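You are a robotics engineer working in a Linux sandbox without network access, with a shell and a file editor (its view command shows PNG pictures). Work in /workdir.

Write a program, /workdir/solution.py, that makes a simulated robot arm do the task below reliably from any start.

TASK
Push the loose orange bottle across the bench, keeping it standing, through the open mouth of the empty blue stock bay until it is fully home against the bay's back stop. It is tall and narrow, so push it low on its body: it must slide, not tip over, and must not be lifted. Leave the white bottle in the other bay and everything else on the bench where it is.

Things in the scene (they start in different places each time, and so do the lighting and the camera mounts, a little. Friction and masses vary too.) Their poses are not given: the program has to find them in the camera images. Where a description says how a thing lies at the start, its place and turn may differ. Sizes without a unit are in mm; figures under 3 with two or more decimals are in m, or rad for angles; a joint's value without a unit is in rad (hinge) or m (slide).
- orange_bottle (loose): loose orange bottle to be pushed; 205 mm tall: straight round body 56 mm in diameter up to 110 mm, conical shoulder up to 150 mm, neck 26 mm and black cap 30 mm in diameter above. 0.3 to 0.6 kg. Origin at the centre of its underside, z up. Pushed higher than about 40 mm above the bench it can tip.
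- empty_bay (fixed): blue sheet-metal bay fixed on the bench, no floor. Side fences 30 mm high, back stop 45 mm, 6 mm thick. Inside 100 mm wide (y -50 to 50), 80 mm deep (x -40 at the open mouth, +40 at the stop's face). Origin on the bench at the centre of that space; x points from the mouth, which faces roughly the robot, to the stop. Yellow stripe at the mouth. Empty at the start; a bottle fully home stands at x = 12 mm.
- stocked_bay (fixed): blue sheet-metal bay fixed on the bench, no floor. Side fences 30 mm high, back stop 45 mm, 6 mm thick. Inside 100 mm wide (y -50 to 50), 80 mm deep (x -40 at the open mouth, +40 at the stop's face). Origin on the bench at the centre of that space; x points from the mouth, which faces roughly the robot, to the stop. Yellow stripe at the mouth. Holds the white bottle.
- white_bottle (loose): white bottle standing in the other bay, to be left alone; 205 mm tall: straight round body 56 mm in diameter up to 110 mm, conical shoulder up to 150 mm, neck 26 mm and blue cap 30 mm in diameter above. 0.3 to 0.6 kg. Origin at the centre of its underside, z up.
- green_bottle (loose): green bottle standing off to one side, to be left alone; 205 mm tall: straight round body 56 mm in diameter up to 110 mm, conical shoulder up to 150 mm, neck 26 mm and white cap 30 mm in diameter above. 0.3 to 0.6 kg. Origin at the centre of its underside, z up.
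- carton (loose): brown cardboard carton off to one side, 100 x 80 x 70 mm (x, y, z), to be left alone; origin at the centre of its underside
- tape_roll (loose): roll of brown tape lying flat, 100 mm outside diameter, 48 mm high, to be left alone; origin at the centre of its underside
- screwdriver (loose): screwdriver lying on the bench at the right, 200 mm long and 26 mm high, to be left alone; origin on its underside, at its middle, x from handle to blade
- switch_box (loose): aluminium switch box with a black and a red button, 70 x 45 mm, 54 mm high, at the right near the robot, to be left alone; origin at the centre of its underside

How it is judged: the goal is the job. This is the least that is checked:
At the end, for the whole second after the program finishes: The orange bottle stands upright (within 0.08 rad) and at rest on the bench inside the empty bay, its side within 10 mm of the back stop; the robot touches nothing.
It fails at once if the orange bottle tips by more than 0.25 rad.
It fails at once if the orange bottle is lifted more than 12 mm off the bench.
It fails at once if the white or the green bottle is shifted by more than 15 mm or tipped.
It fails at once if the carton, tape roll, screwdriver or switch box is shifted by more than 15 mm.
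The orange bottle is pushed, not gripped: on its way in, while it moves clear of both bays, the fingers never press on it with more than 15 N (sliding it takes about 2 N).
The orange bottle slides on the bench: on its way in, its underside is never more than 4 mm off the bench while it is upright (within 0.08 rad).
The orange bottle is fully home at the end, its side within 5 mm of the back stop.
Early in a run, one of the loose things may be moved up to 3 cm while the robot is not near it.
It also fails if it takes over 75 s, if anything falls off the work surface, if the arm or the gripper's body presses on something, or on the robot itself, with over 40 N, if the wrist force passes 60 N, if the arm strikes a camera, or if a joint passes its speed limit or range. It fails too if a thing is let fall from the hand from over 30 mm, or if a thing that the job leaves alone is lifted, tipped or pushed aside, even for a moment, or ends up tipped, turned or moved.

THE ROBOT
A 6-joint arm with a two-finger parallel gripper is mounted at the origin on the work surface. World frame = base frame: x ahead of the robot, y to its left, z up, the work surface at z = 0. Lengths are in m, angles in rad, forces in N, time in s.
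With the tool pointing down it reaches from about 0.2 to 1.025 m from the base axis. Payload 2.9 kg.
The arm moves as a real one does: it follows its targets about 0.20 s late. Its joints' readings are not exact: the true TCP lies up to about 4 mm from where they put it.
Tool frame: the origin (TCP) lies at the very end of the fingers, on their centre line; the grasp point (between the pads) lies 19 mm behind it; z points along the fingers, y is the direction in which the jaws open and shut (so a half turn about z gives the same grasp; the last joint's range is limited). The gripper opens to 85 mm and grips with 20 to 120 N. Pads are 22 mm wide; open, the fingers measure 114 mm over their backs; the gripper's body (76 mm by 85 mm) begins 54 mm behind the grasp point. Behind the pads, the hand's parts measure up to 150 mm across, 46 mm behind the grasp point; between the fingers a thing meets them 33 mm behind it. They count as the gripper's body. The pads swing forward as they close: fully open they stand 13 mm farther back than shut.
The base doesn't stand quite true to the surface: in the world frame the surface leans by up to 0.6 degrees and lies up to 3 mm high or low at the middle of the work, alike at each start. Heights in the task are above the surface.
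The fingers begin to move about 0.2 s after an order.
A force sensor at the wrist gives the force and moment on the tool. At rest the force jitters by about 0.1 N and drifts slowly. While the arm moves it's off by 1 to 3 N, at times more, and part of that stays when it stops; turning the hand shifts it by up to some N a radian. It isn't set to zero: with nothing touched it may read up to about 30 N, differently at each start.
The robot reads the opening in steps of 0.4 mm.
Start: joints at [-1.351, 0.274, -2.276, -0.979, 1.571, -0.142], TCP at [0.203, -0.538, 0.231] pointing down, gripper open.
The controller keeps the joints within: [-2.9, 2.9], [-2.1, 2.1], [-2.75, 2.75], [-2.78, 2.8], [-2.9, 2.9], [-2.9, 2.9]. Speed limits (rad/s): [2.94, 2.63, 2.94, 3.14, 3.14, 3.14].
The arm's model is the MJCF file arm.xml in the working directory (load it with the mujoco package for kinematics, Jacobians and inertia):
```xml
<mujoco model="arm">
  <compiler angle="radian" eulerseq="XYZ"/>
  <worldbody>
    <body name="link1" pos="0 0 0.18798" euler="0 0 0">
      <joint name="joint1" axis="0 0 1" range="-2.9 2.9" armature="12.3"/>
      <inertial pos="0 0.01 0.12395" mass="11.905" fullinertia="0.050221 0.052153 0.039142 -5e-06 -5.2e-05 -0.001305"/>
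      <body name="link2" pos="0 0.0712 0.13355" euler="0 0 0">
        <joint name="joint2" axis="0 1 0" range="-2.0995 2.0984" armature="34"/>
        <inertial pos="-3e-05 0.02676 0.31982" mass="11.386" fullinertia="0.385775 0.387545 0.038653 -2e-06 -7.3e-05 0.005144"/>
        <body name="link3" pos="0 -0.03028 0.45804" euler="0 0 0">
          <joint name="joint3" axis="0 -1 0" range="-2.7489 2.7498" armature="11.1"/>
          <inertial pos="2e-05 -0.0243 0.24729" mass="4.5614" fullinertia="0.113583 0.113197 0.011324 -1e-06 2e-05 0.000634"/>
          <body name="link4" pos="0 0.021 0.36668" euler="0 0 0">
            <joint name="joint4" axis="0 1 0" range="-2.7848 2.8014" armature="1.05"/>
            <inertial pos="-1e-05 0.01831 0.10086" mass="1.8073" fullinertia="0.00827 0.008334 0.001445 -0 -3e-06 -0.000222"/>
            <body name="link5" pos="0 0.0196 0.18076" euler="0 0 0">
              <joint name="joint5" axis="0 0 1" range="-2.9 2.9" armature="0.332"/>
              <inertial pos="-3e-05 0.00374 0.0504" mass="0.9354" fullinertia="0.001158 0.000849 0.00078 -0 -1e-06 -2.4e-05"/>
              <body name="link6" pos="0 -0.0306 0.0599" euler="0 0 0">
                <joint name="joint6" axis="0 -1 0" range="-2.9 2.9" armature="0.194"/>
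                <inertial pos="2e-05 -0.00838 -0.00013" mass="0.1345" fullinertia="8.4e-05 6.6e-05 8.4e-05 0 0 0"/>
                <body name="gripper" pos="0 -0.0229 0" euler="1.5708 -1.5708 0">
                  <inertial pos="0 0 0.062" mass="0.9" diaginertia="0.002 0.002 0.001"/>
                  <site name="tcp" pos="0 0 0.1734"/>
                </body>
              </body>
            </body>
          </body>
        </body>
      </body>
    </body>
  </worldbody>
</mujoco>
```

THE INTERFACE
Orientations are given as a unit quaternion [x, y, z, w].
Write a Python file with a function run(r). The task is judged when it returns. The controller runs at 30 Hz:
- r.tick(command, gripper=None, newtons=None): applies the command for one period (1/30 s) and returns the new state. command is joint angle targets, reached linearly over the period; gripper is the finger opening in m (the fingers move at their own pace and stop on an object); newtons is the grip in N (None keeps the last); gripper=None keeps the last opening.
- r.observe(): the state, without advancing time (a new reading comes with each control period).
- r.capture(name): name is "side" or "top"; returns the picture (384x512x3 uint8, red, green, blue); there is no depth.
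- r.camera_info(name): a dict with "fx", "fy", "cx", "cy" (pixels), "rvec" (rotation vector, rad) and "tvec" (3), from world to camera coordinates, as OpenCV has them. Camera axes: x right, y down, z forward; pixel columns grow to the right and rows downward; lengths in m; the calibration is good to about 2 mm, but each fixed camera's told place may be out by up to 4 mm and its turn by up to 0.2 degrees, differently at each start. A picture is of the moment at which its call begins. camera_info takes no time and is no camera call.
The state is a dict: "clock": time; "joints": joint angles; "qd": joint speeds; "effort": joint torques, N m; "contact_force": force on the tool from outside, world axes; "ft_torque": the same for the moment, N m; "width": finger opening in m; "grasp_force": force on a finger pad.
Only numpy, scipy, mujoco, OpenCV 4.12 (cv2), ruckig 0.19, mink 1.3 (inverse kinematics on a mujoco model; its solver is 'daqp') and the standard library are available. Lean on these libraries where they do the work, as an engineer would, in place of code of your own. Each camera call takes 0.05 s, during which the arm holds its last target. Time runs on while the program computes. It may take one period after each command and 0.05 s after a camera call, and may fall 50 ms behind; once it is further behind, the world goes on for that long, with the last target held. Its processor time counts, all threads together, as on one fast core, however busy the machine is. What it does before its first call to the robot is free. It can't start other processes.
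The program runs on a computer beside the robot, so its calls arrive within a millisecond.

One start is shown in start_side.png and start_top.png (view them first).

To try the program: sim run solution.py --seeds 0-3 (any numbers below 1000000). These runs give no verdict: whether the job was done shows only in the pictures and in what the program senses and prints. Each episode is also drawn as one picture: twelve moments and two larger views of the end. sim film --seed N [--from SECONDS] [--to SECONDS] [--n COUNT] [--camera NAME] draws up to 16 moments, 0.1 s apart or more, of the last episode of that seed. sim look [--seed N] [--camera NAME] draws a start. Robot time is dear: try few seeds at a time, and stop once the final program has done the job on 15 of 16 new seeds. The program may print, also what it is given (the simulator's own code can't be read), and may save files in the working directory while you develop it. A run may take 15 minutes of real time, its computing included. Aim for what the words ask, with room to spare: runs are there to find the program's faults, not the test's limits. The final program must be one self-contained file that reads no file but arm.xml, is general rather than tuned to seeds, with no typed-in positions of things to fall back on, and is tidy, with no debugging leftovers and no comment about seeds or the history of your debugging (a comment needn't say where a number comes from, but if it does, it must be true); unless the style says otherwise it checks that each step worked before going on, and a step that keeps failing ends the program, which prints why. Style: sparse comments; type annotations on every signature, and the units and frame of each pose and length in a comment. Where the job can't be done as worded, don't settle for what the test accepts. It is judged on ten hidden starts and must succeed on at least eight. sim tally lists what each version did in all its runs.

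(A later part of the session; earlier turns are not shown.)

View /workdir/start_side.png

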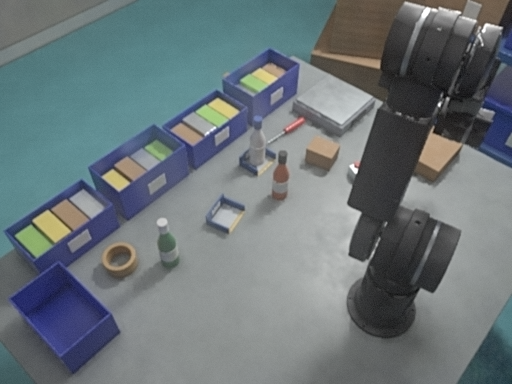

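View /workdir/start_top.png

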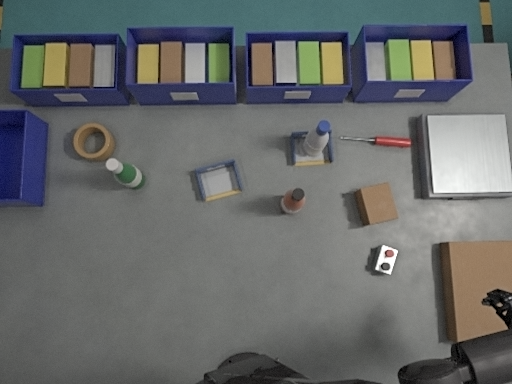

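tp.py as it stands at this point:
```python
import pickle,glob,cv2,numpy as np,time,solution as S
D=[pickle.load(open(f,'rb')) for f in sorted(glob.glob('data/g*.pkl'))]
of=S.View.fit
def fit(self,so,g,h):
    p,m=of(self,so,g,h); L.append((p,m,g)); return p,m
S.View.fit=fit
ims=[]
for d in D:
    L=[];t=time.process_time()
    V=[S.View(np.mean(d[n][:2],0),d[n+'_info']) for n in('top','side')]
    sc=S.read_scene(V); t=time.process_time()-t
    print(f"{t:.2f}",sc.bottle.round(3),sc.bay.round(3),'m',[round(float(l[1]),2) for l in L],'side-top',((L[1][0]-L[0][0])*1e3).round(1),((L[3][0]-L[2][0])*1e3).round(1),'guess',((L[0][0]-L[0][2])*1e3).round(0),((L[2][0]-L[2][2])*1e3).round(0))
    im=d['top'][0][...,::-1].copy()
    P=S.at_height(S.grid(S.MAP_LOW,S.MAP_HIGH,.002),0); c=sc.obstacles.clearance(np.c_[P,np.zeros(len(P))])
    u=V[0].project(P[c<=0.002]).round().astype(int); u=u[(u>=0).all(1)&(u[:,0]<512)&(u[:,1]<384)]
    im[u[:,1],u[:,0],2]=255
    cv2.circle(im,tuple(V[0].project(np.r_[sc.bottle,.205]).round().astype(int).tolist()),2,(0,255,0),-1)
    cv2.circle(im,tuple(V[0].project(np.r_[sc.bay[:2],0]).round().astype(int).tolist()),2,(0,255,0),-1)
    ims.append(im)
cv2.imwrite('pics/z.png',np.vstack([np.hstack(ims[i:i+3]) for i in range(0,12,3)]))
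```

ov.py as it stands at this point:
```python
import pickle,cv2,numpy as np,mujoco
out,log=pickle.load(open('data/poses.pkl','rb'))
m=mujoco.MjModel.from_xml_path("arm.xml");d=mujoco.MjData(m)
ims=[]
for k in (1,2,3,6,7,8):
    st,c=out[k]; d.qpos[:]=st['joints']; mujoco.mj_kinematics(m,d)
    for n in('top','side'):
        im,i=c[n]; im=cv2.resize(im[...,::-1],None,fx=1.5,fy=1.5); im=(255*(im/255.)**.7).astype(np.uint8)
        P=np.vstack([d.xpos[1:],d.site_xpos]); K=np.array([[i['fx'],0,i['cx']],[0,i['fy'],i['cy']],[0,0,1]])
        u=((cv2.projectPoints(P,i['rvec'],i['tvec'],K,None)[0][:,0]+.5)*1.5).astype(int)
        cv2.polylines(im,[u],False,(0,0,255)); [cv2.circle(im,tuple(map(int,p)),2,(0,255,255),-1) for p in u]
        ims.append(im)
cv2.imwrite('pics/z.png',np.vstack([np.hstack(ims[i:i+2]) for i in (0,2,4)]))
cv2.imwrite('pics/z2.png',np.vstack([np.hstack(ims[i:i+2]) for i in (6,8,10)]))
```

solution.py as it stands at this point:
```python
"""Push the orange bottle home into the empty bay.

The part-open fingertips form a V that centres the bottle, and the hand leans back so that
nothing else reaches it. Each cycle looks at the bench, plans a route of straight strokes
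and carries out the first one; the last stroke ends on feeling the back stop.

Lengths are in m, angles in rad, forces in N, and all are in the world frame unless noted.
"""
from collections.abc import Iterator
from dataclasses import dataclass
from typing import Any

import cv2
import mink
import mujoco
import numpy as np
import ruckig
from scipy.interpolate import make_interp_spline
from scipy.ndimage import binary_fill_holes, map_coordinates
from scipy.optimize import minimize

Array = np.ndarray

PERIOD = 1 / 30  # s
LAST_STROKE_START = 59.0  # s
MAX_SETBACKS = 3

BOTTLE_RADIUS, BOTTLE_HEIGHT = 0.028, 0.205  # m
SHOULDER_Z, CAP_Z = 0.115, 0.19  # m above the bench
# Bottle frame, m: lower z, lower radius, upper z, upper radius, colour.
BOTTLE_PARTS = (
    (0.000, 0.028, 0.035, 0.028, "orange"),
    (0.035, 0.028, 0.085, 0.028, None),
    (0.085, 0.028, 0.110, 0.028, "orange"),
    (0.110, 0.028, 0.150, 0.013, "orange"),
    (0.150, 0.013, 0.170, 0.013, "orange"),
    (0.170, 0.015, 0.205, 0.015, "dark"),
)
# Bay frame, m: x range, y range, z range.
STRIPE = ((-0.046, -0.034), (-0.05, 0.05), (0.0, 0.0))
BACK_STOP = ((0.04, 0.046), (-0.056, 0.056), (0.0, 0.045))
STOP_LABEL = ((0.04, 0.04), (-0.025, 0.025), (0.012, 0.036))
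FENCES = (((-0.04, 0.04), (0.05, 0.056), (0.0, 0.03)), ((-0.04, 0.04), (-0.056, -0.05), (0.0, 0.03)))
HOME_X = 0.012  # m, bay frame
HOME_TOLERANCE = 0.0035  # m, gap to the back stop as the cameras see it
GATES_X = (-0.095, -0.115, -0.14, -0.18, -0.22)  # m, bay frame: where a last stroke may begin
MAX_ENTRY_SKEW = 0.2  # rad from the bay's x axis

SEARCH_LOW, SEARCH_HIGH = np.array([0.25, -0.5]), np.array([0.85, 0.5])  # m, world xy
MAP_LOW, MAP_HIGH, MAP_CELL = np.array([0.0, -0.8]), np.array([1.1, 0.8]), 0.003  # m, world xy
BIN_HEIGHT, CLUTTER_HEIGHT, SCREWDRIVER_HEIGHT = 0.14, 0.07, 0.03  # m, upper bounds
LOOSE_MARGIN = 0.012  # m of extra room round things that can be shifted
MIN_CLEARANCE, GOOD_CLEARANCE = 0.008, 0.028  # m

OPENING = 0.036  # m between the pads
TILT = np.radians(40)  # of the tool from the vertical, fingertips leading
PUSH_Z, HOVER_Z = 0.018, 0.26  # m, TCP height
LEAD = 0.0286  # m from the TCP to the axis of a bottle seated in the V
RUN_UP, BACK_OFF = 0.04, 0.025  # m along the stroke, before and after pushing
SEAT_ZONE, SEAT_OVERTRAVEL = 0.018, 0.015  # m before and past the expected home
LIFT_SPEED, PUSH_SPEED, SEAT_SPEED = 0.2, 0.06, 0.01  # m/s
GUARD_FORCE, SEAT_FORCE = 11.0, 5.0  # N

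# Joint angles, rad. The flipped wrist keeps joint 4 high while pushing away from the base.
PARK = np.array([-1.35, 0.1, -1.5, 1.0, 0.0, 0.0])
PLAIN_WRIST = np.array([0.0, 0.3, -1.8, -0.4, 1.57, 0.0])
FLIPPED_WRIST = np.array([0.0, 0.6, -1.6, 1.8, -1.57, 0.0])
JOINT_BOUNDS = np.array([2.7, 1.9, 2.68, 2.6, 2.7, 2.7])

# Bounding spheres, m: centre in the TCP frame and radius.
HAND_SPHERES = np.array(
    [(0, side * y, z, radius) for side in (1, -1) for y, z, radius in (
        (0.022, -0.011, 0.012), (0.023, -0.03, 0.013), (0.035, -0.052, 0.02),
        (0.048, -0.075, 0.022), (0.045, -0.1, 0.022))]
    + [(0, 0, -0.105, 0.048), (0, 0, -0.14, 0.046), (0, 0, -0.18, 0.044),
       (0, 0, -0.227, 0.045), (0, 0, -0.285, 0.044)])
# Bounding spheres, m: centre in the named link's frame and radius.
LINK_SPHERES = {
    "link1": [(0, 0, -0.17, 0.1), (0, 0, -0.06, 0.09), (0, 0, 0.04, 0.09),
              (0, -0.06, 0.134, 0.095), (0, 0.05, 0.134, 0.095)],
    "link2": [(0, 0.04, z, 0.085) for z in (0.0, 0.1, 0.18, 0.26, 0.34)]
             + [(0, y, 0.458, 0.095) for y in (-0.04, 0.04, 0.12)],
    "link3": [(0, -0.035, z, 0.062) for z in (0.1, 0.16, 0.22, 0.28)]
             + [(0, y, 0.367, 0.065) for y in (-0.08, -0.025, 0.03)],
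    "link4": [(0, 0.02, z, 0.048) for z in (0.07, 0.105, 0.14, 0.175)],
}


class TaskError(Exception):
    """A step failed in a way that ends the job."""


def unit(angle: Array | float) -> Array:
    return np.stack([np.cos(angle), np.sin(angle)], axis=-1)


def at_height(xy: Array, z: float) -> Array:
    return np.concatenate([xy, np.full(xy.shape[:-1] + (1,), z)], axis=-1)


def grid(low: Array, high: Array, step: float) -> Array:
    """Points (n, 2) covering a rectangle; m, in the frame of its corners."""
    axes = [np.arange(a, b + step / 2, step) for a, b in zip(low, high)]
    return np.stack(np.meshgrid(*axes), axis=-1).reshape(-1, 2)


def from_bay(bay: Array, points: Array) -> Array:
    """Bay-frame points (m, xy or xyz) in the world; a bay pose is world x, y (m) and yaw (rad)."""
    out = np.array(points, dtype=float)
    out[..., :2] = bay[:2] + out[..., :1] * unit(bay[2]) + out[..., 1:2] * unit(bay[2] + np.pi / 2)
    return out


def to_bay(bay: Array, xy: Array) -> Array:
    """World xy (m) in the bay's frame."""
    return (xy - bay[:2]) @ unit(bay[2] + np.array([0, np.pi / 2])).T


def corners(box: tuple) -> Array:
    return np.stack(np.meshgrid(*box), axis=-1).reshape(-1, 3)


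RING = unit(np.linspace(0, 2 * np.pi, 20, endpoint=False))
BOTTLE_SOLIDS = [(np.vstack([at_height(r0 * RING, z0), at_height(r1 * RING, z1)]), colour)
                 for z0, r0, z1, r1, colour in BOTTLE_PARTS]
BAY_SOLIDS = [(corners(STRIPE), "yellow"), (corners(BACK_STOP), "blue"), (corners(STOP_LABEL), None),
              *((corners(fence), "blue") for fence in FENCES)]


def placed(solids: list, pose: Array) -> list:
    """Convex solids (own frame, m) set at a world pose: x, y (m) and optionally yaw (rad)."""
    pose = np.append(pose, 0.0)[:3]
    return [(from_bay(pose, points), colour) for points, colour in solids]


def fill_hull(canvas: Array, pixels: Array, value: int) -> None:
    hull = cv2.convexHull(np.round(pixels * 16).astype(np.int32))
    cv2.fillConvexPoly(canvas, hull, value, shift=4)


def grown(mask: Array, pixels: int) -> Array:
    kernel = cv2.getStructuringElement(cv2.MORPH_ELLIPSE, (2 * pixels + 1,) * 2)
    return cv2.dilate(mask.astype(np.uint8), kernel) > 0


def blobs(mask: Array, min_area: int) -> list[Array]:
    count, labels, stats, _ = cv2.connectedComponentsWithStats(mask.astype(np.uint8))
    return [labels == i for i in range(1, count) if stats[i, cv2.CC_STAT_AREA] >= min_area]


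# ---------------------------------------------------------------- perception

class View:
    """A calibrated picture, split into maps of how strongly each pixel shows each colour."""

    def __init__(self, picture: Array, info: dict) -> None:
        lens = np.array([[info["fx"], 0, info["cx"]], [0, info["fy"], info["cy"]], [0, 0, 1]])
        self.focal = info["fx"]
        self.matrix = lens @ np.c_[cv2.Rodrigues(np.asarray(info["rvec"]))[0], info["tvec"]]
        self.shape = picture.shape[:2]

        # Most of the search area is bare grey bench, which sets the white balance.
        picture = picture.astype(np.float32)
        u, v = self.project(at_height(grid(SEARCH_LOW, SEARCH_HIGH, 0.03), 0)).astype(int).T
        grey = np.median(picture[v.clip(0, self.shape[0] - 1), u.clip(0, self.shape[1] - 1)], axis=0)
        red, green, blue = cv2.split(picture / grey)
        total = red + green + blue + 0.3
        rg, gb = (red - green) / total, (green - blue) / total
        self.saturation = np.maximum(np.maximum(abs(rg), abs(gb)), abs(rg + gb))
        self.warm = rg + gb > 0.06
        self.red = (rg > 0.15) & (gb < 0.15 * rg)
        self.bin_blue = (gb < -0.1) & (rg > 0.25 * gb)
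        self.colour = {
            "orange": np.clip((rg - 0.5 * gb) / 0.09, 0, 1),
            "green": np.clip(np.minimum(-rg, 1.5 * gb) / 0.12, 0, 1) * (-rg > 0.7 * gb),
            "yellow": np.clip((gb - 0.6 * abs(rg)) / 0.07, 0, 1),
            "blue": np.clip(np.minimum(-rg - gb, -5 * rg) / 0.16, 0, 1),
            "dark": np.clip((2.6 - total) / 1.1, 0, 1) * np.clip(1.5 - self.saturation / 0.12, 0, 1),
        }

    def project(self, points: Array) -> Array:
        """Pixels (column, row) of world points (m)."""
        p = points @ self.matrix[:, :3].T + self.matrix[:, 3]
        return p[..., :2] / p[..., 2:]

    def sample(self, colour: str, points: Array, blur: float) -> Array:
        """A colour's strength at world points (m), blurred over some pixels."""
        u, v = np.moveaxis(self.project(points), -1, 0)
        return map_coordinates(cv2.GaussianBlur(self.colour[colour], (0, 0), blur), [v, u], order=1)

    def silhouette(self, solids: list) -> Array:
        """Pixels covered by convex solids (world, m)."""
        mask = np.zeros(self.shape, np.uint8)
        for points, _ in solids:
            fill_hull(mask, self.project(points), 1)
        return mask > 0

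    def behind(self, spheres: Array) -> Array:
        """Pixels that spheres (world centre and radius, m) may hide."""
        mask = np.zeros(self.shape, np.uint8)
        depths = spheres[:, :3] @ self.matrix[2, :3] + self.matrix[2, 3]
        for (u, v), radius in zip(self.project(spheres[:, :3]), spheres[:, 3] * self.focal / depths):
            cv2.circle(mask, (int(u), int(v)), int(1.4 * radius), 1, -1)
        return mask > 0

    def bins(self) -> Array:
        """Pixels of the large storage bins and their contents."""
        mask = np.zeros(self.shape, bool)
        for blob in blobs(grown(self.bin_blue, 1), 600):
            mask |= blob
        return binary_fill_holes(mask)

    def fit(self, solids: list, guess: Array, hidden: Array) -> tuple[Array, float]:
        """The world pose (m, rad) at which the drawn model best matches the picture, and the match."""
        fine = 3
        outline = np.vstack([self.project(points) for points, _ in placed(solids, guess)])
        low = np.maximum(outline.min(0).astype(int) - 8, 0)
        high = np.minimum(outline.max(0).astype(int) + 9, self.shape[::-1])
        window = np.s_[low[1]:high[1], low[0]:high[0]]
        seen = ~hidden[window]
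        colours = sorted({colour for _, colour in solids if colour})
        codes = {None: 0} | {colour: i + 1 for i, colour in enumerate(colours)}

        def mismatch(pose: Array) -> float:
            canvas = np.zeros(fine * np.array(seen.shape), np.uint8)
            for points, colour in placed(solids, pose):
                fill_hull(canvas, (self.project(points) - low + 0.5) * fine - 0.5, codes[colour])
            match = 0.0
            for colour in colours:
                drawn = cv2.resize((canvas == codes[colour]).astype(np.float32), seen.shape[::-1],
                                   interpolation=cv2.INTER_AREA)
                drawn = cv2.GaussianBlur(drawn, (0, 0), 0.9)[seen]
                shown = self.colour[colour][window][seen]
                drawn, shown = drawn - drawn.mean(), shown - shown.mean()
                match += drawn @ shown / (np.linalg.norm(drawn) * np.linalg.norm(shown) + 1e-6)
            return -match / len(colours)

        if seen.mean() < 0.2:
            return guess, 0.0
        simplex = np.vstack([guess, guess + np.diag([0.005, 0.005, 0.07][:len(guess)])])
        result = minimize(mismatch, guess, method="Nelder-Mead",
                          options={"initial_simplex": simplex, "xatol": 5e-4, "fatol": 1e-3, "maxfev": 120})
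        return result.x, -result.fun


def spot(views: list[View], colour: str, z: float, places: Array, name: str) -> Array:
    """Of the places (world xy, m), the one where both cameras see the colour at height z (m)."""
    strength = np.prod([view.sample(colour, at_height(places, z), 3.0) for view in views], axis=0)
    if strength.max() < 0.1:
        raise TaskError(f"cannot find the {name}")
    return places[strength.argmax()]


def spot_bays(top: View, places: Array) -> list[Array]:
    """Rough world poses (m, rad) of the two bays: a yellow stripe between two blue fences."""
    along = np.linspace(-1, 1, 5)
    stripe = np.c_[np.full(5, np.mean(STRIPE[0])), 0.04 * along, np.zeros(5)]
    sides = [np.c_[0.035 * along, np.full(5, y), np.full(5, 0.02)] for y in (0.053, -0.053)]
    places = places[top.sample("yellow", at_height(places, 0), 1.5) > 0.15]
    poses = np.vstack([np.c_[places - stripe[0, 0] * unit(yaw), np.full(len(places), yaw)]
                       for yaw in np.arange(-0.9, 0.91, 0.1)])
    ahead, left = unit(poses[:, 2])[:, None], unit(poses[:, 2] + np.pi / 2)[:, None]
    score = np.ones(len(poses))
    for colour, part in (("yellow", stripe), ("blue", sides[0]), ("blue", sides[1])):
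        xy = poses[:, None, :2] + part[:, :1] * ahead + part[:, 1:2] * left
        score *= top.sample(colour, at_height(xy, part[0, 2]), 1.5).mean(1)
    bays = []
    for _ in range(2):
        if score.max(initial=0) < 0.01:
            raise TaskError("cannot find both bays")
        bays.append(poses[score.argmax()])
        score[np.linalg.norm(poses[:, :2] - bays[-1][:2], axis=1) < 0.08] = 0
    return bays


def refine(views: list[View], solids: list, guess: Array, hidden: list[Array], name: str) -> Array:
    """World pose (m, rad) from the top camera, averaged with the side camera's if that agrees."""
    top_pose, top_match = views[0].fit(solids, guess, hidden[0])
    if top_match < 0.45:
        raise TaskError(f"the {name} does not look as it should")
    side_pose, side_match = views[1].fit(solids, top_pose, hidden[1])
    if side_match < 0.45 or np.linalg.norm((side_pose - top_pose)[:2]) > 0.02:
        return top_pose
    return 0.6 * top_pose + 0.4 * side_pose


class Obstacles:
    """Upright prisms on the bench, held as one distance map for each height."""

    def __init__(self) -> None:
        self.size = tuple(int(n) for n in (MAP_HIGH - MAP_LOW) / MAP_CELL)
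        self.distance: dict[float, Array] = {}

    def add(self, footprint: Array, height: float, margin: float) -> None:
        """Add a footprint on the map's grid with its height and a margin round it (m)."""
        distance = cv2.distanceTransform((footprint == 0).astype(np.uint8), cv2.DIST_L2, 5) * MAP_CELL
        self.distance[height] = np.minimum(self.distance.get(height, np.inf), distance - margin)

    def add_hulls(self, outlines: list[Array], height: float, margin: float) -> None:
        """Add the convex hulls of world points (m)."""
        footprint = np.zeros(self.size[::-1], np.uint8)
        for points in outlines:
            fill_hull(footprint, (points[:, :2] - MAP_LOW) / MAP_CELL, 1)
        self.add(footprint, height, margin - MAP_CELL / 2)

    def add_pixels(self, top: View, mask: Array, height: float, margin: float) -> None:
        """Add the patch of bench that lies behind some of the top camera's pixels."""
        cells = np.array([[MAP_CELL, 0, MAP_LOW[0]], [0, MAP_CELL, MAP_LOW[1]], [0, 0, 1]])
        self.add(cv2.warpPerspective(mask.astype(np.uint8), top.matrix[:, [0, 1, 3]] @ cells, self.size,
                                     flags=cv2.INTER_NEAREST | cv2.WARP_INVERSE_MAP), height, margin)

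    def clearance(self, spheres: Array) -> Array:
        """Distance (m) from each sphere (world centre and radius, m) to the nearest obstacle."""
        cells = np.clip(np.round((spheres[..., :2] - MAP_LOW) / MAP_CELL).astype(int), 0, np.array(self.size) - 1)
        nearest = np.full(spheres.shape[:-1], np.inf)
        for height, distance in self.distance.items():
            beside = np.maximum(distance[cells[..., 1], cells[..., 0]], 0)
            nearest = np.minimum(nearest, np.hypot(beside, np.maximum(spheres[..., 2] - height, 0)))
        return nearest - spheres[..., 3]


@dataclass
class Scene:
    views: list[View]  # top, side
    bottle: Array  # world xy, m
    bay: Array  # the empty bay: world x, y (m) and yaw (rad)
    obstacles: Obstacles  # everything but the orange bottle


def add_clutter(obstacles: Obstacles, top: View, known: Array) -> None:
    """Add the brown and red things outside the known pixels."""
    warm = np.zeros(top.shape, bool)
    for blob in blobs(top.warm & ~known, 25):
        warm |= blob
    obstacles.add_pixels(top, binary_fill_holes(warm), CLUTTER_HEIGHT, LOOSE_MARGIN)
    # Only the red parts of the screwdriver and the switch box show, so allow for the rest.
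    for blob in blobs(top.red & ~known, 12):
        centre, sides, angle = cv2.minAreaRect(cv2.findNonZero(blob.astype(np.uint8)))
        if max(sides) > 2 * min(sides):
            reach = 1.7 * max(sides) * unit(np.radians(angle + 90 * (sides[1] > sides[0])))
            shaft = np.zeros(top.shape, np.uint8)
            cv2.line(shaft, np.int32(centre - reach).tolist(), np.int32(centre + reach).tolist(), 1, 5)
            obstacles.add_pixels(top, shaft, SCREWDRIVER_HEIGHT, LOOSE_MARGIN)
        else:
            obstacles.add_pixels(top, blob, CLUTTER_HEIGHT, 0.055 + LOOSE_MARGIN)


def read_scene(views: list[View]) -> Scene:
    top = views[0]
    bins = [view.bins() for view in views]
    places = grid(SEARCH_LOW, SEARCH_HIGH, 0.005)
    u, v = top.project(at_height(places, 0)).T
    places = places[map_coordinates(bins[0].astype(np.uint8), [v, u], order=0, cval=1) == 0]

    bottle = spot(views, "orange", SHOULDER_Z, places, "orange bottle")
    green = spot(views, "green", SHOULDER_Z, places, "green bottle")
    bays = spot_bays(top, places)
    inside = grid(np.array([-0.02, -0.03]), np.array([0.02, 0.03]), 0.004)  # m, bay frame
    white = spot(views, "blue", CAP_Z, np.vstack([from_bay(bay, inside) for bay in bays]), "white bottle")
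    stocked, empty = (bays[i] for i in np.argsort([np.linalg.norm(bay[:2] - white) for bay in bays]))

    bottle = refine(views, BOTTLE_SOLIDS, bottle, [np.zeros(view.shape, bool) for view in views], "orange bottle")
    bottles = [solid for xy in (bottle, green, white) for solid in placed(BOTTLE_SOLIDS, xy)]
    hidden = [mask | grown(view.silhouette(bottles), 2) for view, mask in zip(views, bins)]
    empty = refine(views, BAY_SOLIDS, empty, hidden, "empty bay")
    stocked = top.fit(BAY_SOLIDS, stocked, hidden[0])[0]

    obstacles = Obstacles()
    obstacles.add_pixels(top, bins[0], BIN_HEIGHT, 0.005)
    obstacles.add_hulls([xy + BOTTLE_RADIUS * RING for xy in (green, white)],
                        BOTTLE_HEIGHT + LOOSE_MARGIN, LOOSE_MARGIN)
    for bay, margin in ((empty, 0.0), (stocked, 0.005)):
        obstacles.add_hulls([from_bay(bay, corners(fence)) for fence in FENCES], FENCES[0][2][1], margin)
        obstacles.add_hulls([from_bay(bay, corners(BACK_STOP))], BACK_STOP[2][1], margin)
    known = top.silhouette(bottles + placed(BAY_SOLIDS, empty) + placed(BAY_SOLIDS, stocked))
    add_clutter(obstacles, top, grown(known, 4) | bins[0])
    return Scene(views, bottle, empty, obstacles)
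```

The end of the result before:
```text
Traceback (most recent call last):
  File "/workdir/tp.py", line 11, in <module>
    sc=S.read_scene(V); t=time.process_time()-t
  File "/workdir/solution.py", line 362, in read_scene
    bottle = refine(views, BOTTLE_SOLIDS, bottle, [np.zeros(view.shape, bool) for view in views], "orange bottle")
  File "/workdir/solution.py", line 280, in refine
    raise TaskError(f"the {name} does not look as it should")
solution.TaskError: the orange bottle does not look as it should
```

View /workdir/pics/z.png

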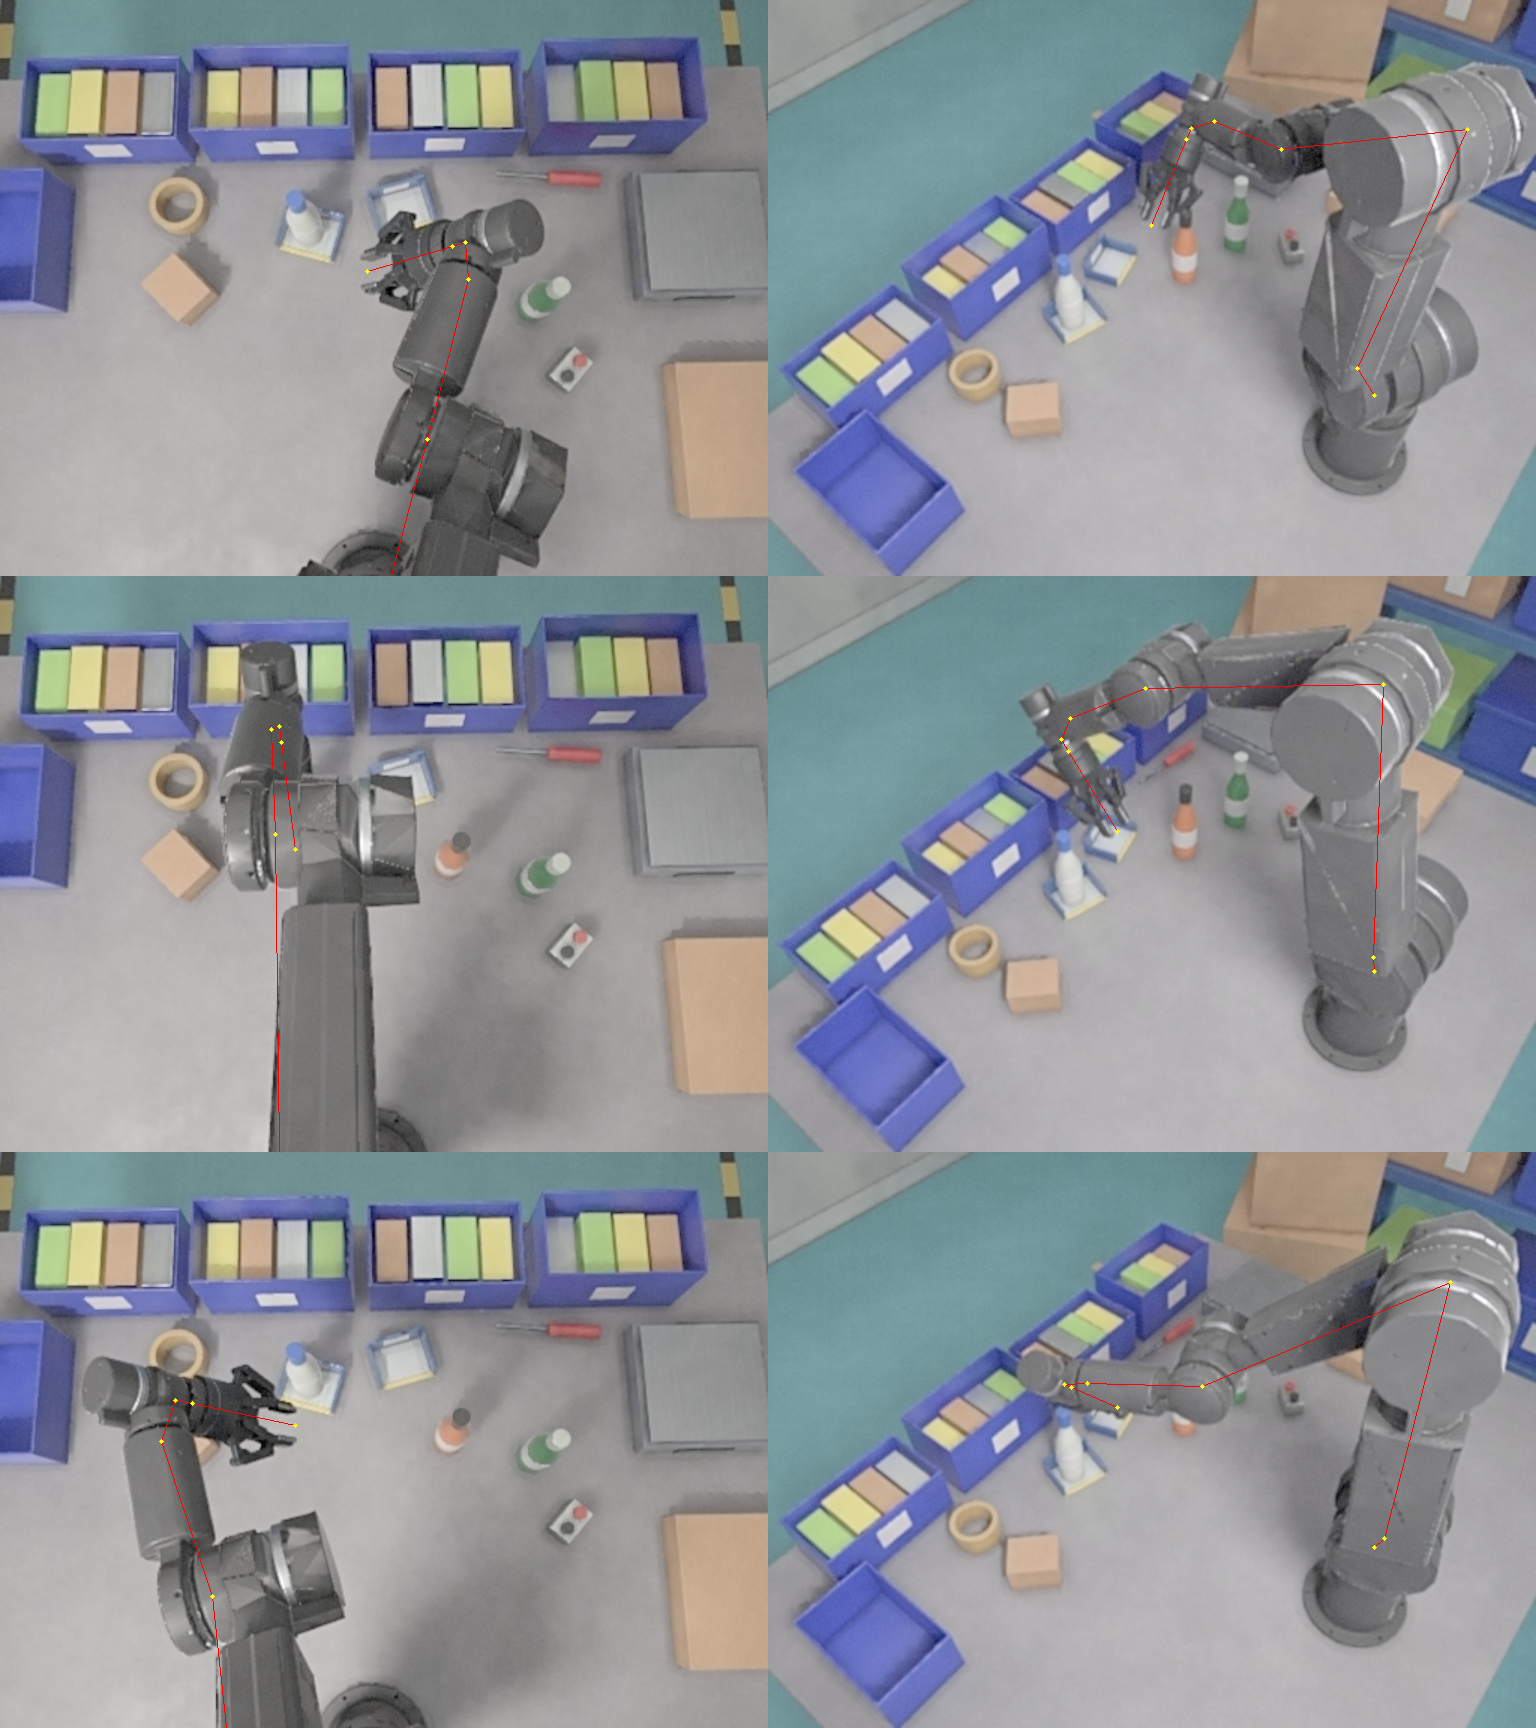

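```bash
cd /workdir; python - <<'E'
s=open('solution.py').read()
s=s.replace('''def spot(views: list[View], colour: str, z: float, places: Array, name: str) -> Array:
    """Of the places (world xy, m), the one where both cameras see the colour at height z (m)."""
    strength = np.prod([view.sample(colour, at_height(places, z), 3.0) for view in views], axis=0)
    if strength.max() < 0.1:''','''def spot(views: list[View], cues: dict[str, float], places: Array, name: str) -> Array:
    """Of the places (world xy, m), the one where both cameras see each colour at its height (m)."""
    seen = [view.sample(colour, at_height(places, z), 3.0) for view in views for colour, z in cues.items()]
    strength = np.prod(seen, axis=0) ** (1 / len(seen))
    if strength.max() < 0.25:''')
s=s.replace('spot(views, "orange", SHOULDER_Z,','spot(views, {"orange": SHOULDER_Z, "dark": CAP_Z},').replace('spot(views, "green", SHOULDER_Z,','spot(views, {"green": SHOULDER_Z},').replace('spot(views, "blue", CAP_Z,','spot(views, {"blue": CAP_Z},')
s=s.replace('np.clip((rg - 0.5 * gb) / 0.09, 0, 1),','np.clip((rg - 0.7 * gb) / 0.09, 0, 1) * ~self.red,')
s=s.replace('''    return places[strength.argmax()]''','''    return places[strength.argmax()]''')
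open('solution.py','w').write(s)
E
cat > cm.py <<'E'
import pickle,glob,cv2,numpy as np,solution as S
D=[pickle.load(open(f,'rb')) for f in sorted(glob.glob('data/g*.pkl'))]
rows=[]
for i in (0,2,4,7):
  for n,sl in(('top',np.s_[80:260,80:400]),('side',np.s_[110:290,80:400])):
    v=S.View(np.mean(D[i][n],0),D[i][n+'_info'])
    rows.append(np.hstack([c[sl]*255 for c in v.colour.values()]))
cv2.imwrite('pics/z2.png',np.vstack(rows).astype(np.uint8))
E
python cm.py; python tp.py
```

View /workdir/pics/z2.png

```text
0.19 [0.449 0.067] [ 0.674  0.086 -0.291] m [0.8, 0.89, 0.94, 0.92, 0.87] side-top [-10.2  -1.1] [-12.6   2.4   7.8] guess [8. 2.] [0. 2. 6.]
0.54 [ 0.508 -0.14 ] [ 0.683 -0.066  0.283] m [0.89, 0.92, 0.9, 0.88, 0.91] side-top [-1.3 -4.7] [-1.7 -5.  25.4] guess [ 8. -4.] [  0.  -1. -27.]
0.45 [ 0.565 -0.021] [ 0.675 -0.098  0.044] m [0.8, 0.82, 0.93, 0.94, 0.93] side-top [0.  0.6] [ -2.    0.8 -36.2] guess [ 5. -1.] [ -4.  -2. -41.]
0.45 [ 0.607 -0.027] [ 0.673  0.205 -0.248] m [0.82, 0.67, 0.94, 0.82, 0.92] side-top [4.1 6.2] [ 0.7  5.  21.3] guess [ 6. -4.] [-0. -0. 43.]
0.44 [0.511 0.032] [ 0.624  0.058 -0.254] m [0.87, 0.83, 0.94, 0.89, 0.94] side-top [-1.3  6.2] [-1.6  5.6  1. ] guess [ 6. -5.] [-3.  2. 46.]
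0.46 [0.444 0.129] [ 0.647 -0.204 -0.137] m [0.7, 0.88, 0.94, 0.93, 0.93] side-top [-0.8  0.8] [ 1.5  2.  -6.8] guess [5. 4.] [ -3.  -1. -34.]
0.45 [0.624 0.033] [ 0.656  0.215 -0.078] m [0.91, 0.79, 0.94, 0.73, 0.92] side-top [ 4.3 -0.5] [ 3.4  0.1 -9.2] guess [ 2. -2.] [-0. -1. 26.]
0.47 [ 0.418 -0.054] [ 0.644 -0.028 -0.159] m [0.8, 0.85, 0.92, 0.92, 0.9] side-top [2.2 5.3] [ 3.5  4.4 -3.9] guess [  3. -11.] [ -2.  -0. -58.]
0.51 [ 0.606 -0.031] [0.644 0.173 0.171] m [0.88, 0.63, 0.91, 0.85, 0.36] side-top [-6.9 -5.6] [-4.  -3.8 -3.8] guess [ 9. -4.] [ -4.  -3. -28.]
0.47 [0.494 0.132] [ 0.555 -0.005  0.16 ] m [0.8, 0.77, 0.83, 0.86, 0.93] side-top [-10.5   8.1] [-8.8 10.2  2.2] guess [ 8. -1.] [-2.  1. 59.]
0.46 [0.553 0.15 ] [ 0.621  0.037 -0.214] m [0.84, 0.88, 0.94, 0.76, 0.93] side-top [-3.7 10.7] [-6.3  8.6 24.7] guess [ 4. -4.] [ -1.   2. -24.]
0.47 [0.485 0.027] [ 0.595  0.019 -0.282] m [0.9, 0.88, 0.92, 0.81, 0.92] side-top [4.1 1.6] [ 5.6  0.9 -4.9] guess [ 3. -3.] [-0.  1. 20.]
```

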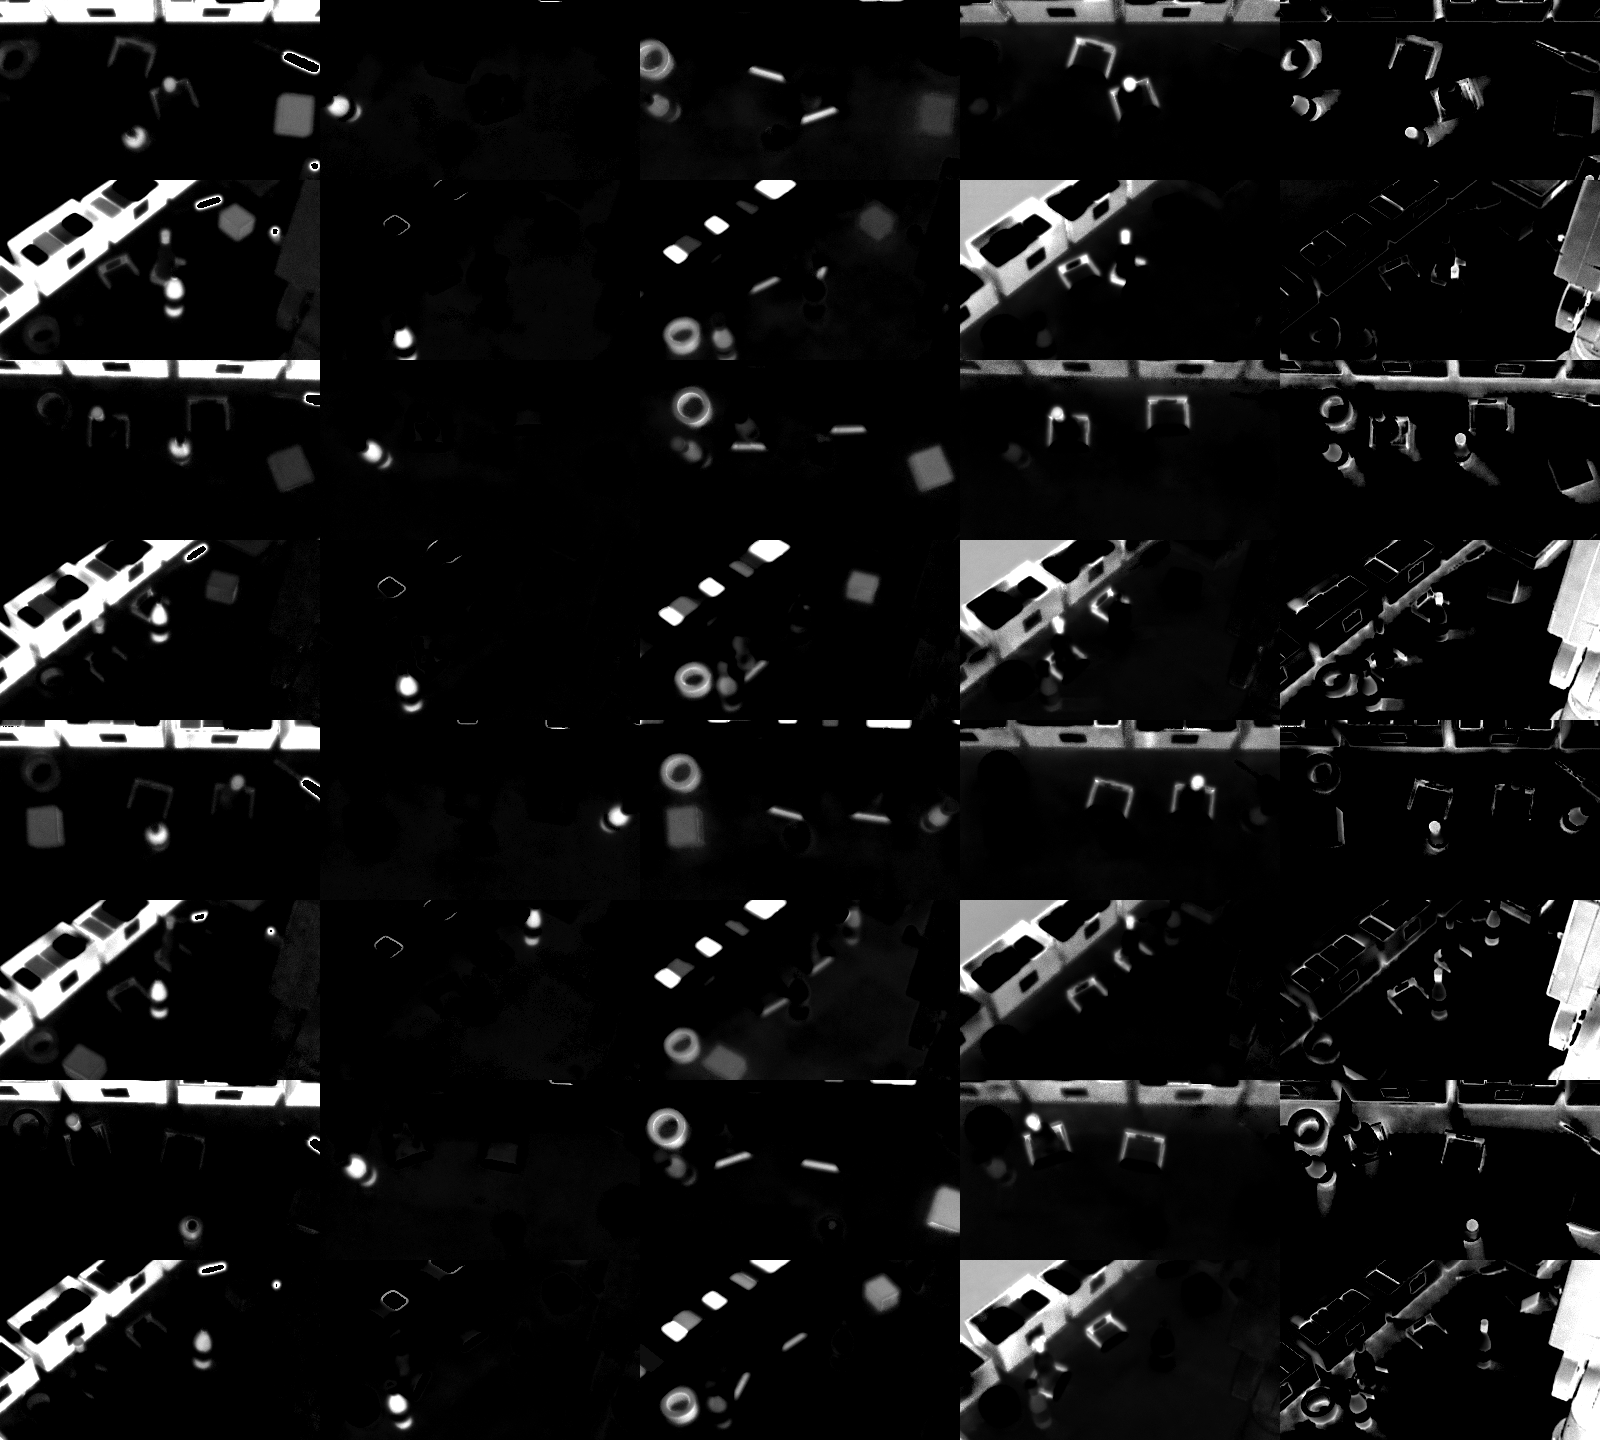

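```bash
cd /workdir; sed -i 's|np.clip((rg - 0.7 \* gb) / 0.09, 0, 1) \* ~self.red,|np.clip((rg - 0.5 * abs(gb)) / 0.09, 0, 1) * ~self.red,|' solution.py; python tp.py; cat > cal.py <<'E'
import pickle,glob,cv2,numpy as np,solution as S
D=[pickle.load(open(f,'rb')) for f in sorted(glob.glob('data/g*.pkl'))]
of=S.View.fit
def fit(self,so,g,h):
    p,m=of(self,so,g,h); L.append((self,p,h)); return p,m
S.View.fit=fit
A=[];ims=[]
for d in D:
    L=[];S.read_scene([S.View(np.mean(d[n],0),d[n+'_info']) for n in('top','side')]);A.append(L)
# rectified averages
acc=[]
for k,n in((2,'top'),(3,'side')):
    r=[]
    for d,L in zip(D,A):
        v,p,_=L[k]; X,Y=np.meshgrid(np.arange(.08,-.08,-.00025),np.arange(.08,-.08,-.00025),indexing='ij')
        u=v.project(S.from_bay(p,np.stack([X,Y,0*X],-1))).astype(np.float32)
        r.append(cv2.remap(np.mean(d[n],0).astype(np.float32),u[...,0],u[...,1],cv2.INTER_CUBIC))
    a=np.mean(r,0)[...,::-1].clip(0,255).astype(np.uint8).copy()
    for x in(-.04,.04,.046): cv2.line(a,(0,int((.08-x)*4000)),(640,int((.08-x)*4000)),(0,0,255))
    for x in(-.05,.05): cv2.line(a,(int((.08-x)*4000),0),(int((.08-x)*4000),640),(0,0,255))
    acc.append(a)
r=[]
for d,L in zip(D,A):
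    v,p,_=L[1]; c=np.linalg.solve(v.matrix[:,:3],-v.matrix[:,3]); e=c[:2]-p; e/=np.linalg.norm(e); z=np.arange(-.01,.215,.005)
    rad=np.interp(z,[0,.11,.15,.169,.17],[.028,.028,.013,.013,.015]); u=v.project(np.c_[p+rad[:,None]*e,z]).astype(np.float32)
    r.append(cv2.remap(np.mean(d['side'],0).astype(np.float32),u[None,:,0],u[None,:,1],cv2.INTER_LINEAR)[0])
for a,b in zip(z,np.mean(r,0)):print(round(a,3),b.round(),end=';')
cv2.imwrite('pics/z2.png',np.hstack(acc))
E
python cal.py
```

View /workdir/pics/z2.png

View /workdir/pics/z.png

```text
0.17 [0.449 0.066] [ 0.674  0.086 -0.291] m [0.79, 0.9, 0.94, 0.92, 0.87] side-top [-10.6   0.2] [-12.6   2.4   7.8] guess [8. 1.] [0. 2. 6.]
0.54 [ 0.508 -0.14 ] [ 0.683 -0.066  0.283] m [0.9, 0.93, 0.9, 0.88, 0.91] side-top [-1.3 -4.7] [-1.7 -5.  25.4] guess [ 8. -4.] [  0.  -1. -27.]
0.46 [ 0.564 -0.022] [ 0.675 -0.098  0.042] m [0.8, 0.84, 0.93, 0.93, 0.93] side-top [0.8 0.2] [ -1.6   0.6 -42.7] guess [ 4. -2.] [ -4.  -2. -41.]
0.45 [ 0.608 -0.026] [ 0.673  0.205 -0.248] m [0.83, 0.74, 0.94, 0.82, 0.92] side-top [4.  6.2] [ 0.7  5.  21.3] guess [ 6. -4.] [-0. -0. 43.]
0.44 [0.511 0.032] [ 0.624  0.058 -0.251] m [0.87, 0.84, 0.94, 0.89, 0.94] side-top [-1.5  5.5] [-1.1  5.7  9.2] guess [ 6. -5.] [-3.  2. 45.]
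0.46 [0.444 0.129] [ 0.647 -0.204 -0.137] m [0.7, 0.88, 0.94, 0.93, 0.93] side-top [-0.8  0.8] [ 1.5  2.  -6.8] guess [5. 4.] [ -3.  -1. -34.]
0.46 [0.624 0.033] [ 0.656  0.215 -0.078] m [0.91, 0.94, 0.94, 0.73, 0.92] side-top [ 4.2 -0.8] [ 3.4  0.1 -9.2] guess [ 2. -2.] [-0. -1. 26.]
0.46 [ 0.418 -0.054] [ 0.644 -0.028 -0.159] m [0.8, 0.85, 0.92, 0.92, 0.9] side-top [2.  5.3] [ 3.5  4.4 -3.9] guess [  3. -11.] [ -2.  -0. -58.]
0.49 [ 0.606 -0.031] [0.644 0.173 0.171] m [0.88, 0.73, 0.91, 0.85, 0.36] side-top [-6.6 -5.4] [-4.  -3.8 -3.8] guess [ 9. -4.] [ -4.  -3. -28.]
0.45 [0.494 0.132] [ 0.555 -0.005  0.16 ] m [0.8, 0.78, 0.83, 0.86, 0.93] side-top [-10.1   8.7] [-8.8 10.3  1.1] guess [ 8. -1.] [-2.  1. 59.]
0.45 [0.553 0.151] [ 0.621  0.037 -0.214] m [0.85, 0.89, 0.94, 0.76, 0.93] side-top [-3.6 10.8] [-6.3  8.6 24.7] guess [ 4. -4.] [ -1.   2. -24.]
0.46 [0.485 0.027] [ 0.595  0.019 -0.282] m [0.9, 0.89, 0.92, 0.81, 0.92] side-top [4.3 1.7] [ 5.6  0.9 -4.9] guess [ 3. -3.] [-0.  1. 20.]
-0.01 [137. 129. 126.];-0.005 [134. 120. 116.];0.0 [131. 110. 102.];0.005 [129. 100.  88.];0.01 [133.  96.  80.];0.015 [142.  99.  80.];0.02 [149. 102.  82.];0.025 [151. 104.  84.];0.03 [149. 107.  89.];0.035 [152. 116. 101.];0.04 [162. 135. 123.];0.045 [169. 151. 143.];0.05 [168. 158. 153.];0.055 [164. 158. 155.];0.06 [162. 158. 155.];0.065 [161. 158. 156.];0.07 [161. 158. 155.];0.075 [163. 157. 155.];0.08 [169. 159. 154.];0.085 [176. 159. 152.];0.09 [173. 147. 136.];0.095 [157. 121. 105.];0.1 [151. 107.  87.];0.105 [157. 106.  84.];0.11 [161. 107.  83.];0.115 [163. 107.  81.];0.12 [165. 107.  81.];0.125 [167. 109.  83.];0.13 [170. 111.  84.];0.135 [173. 113.  86.];0.14 [175. 115.  87.];0.145 [175. 115.  88.];0.15 [171. 115.  90.];0.155 [164. 114.  91.];0.16 [146. 104.  86.];0.165 [109.  78.  66.];0.17 [89. 64. 55.];0.175 [67. 53. 48.];0.18 [63. 56. 54.];0.185 [61. 58. 58.];0.19 [61. 60. 61.];0.195 [62. 61. 62.];0.2 [70. 70. 70.];0.205 [79. 79. 79.];0.21 [79. 79. 79.];
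```

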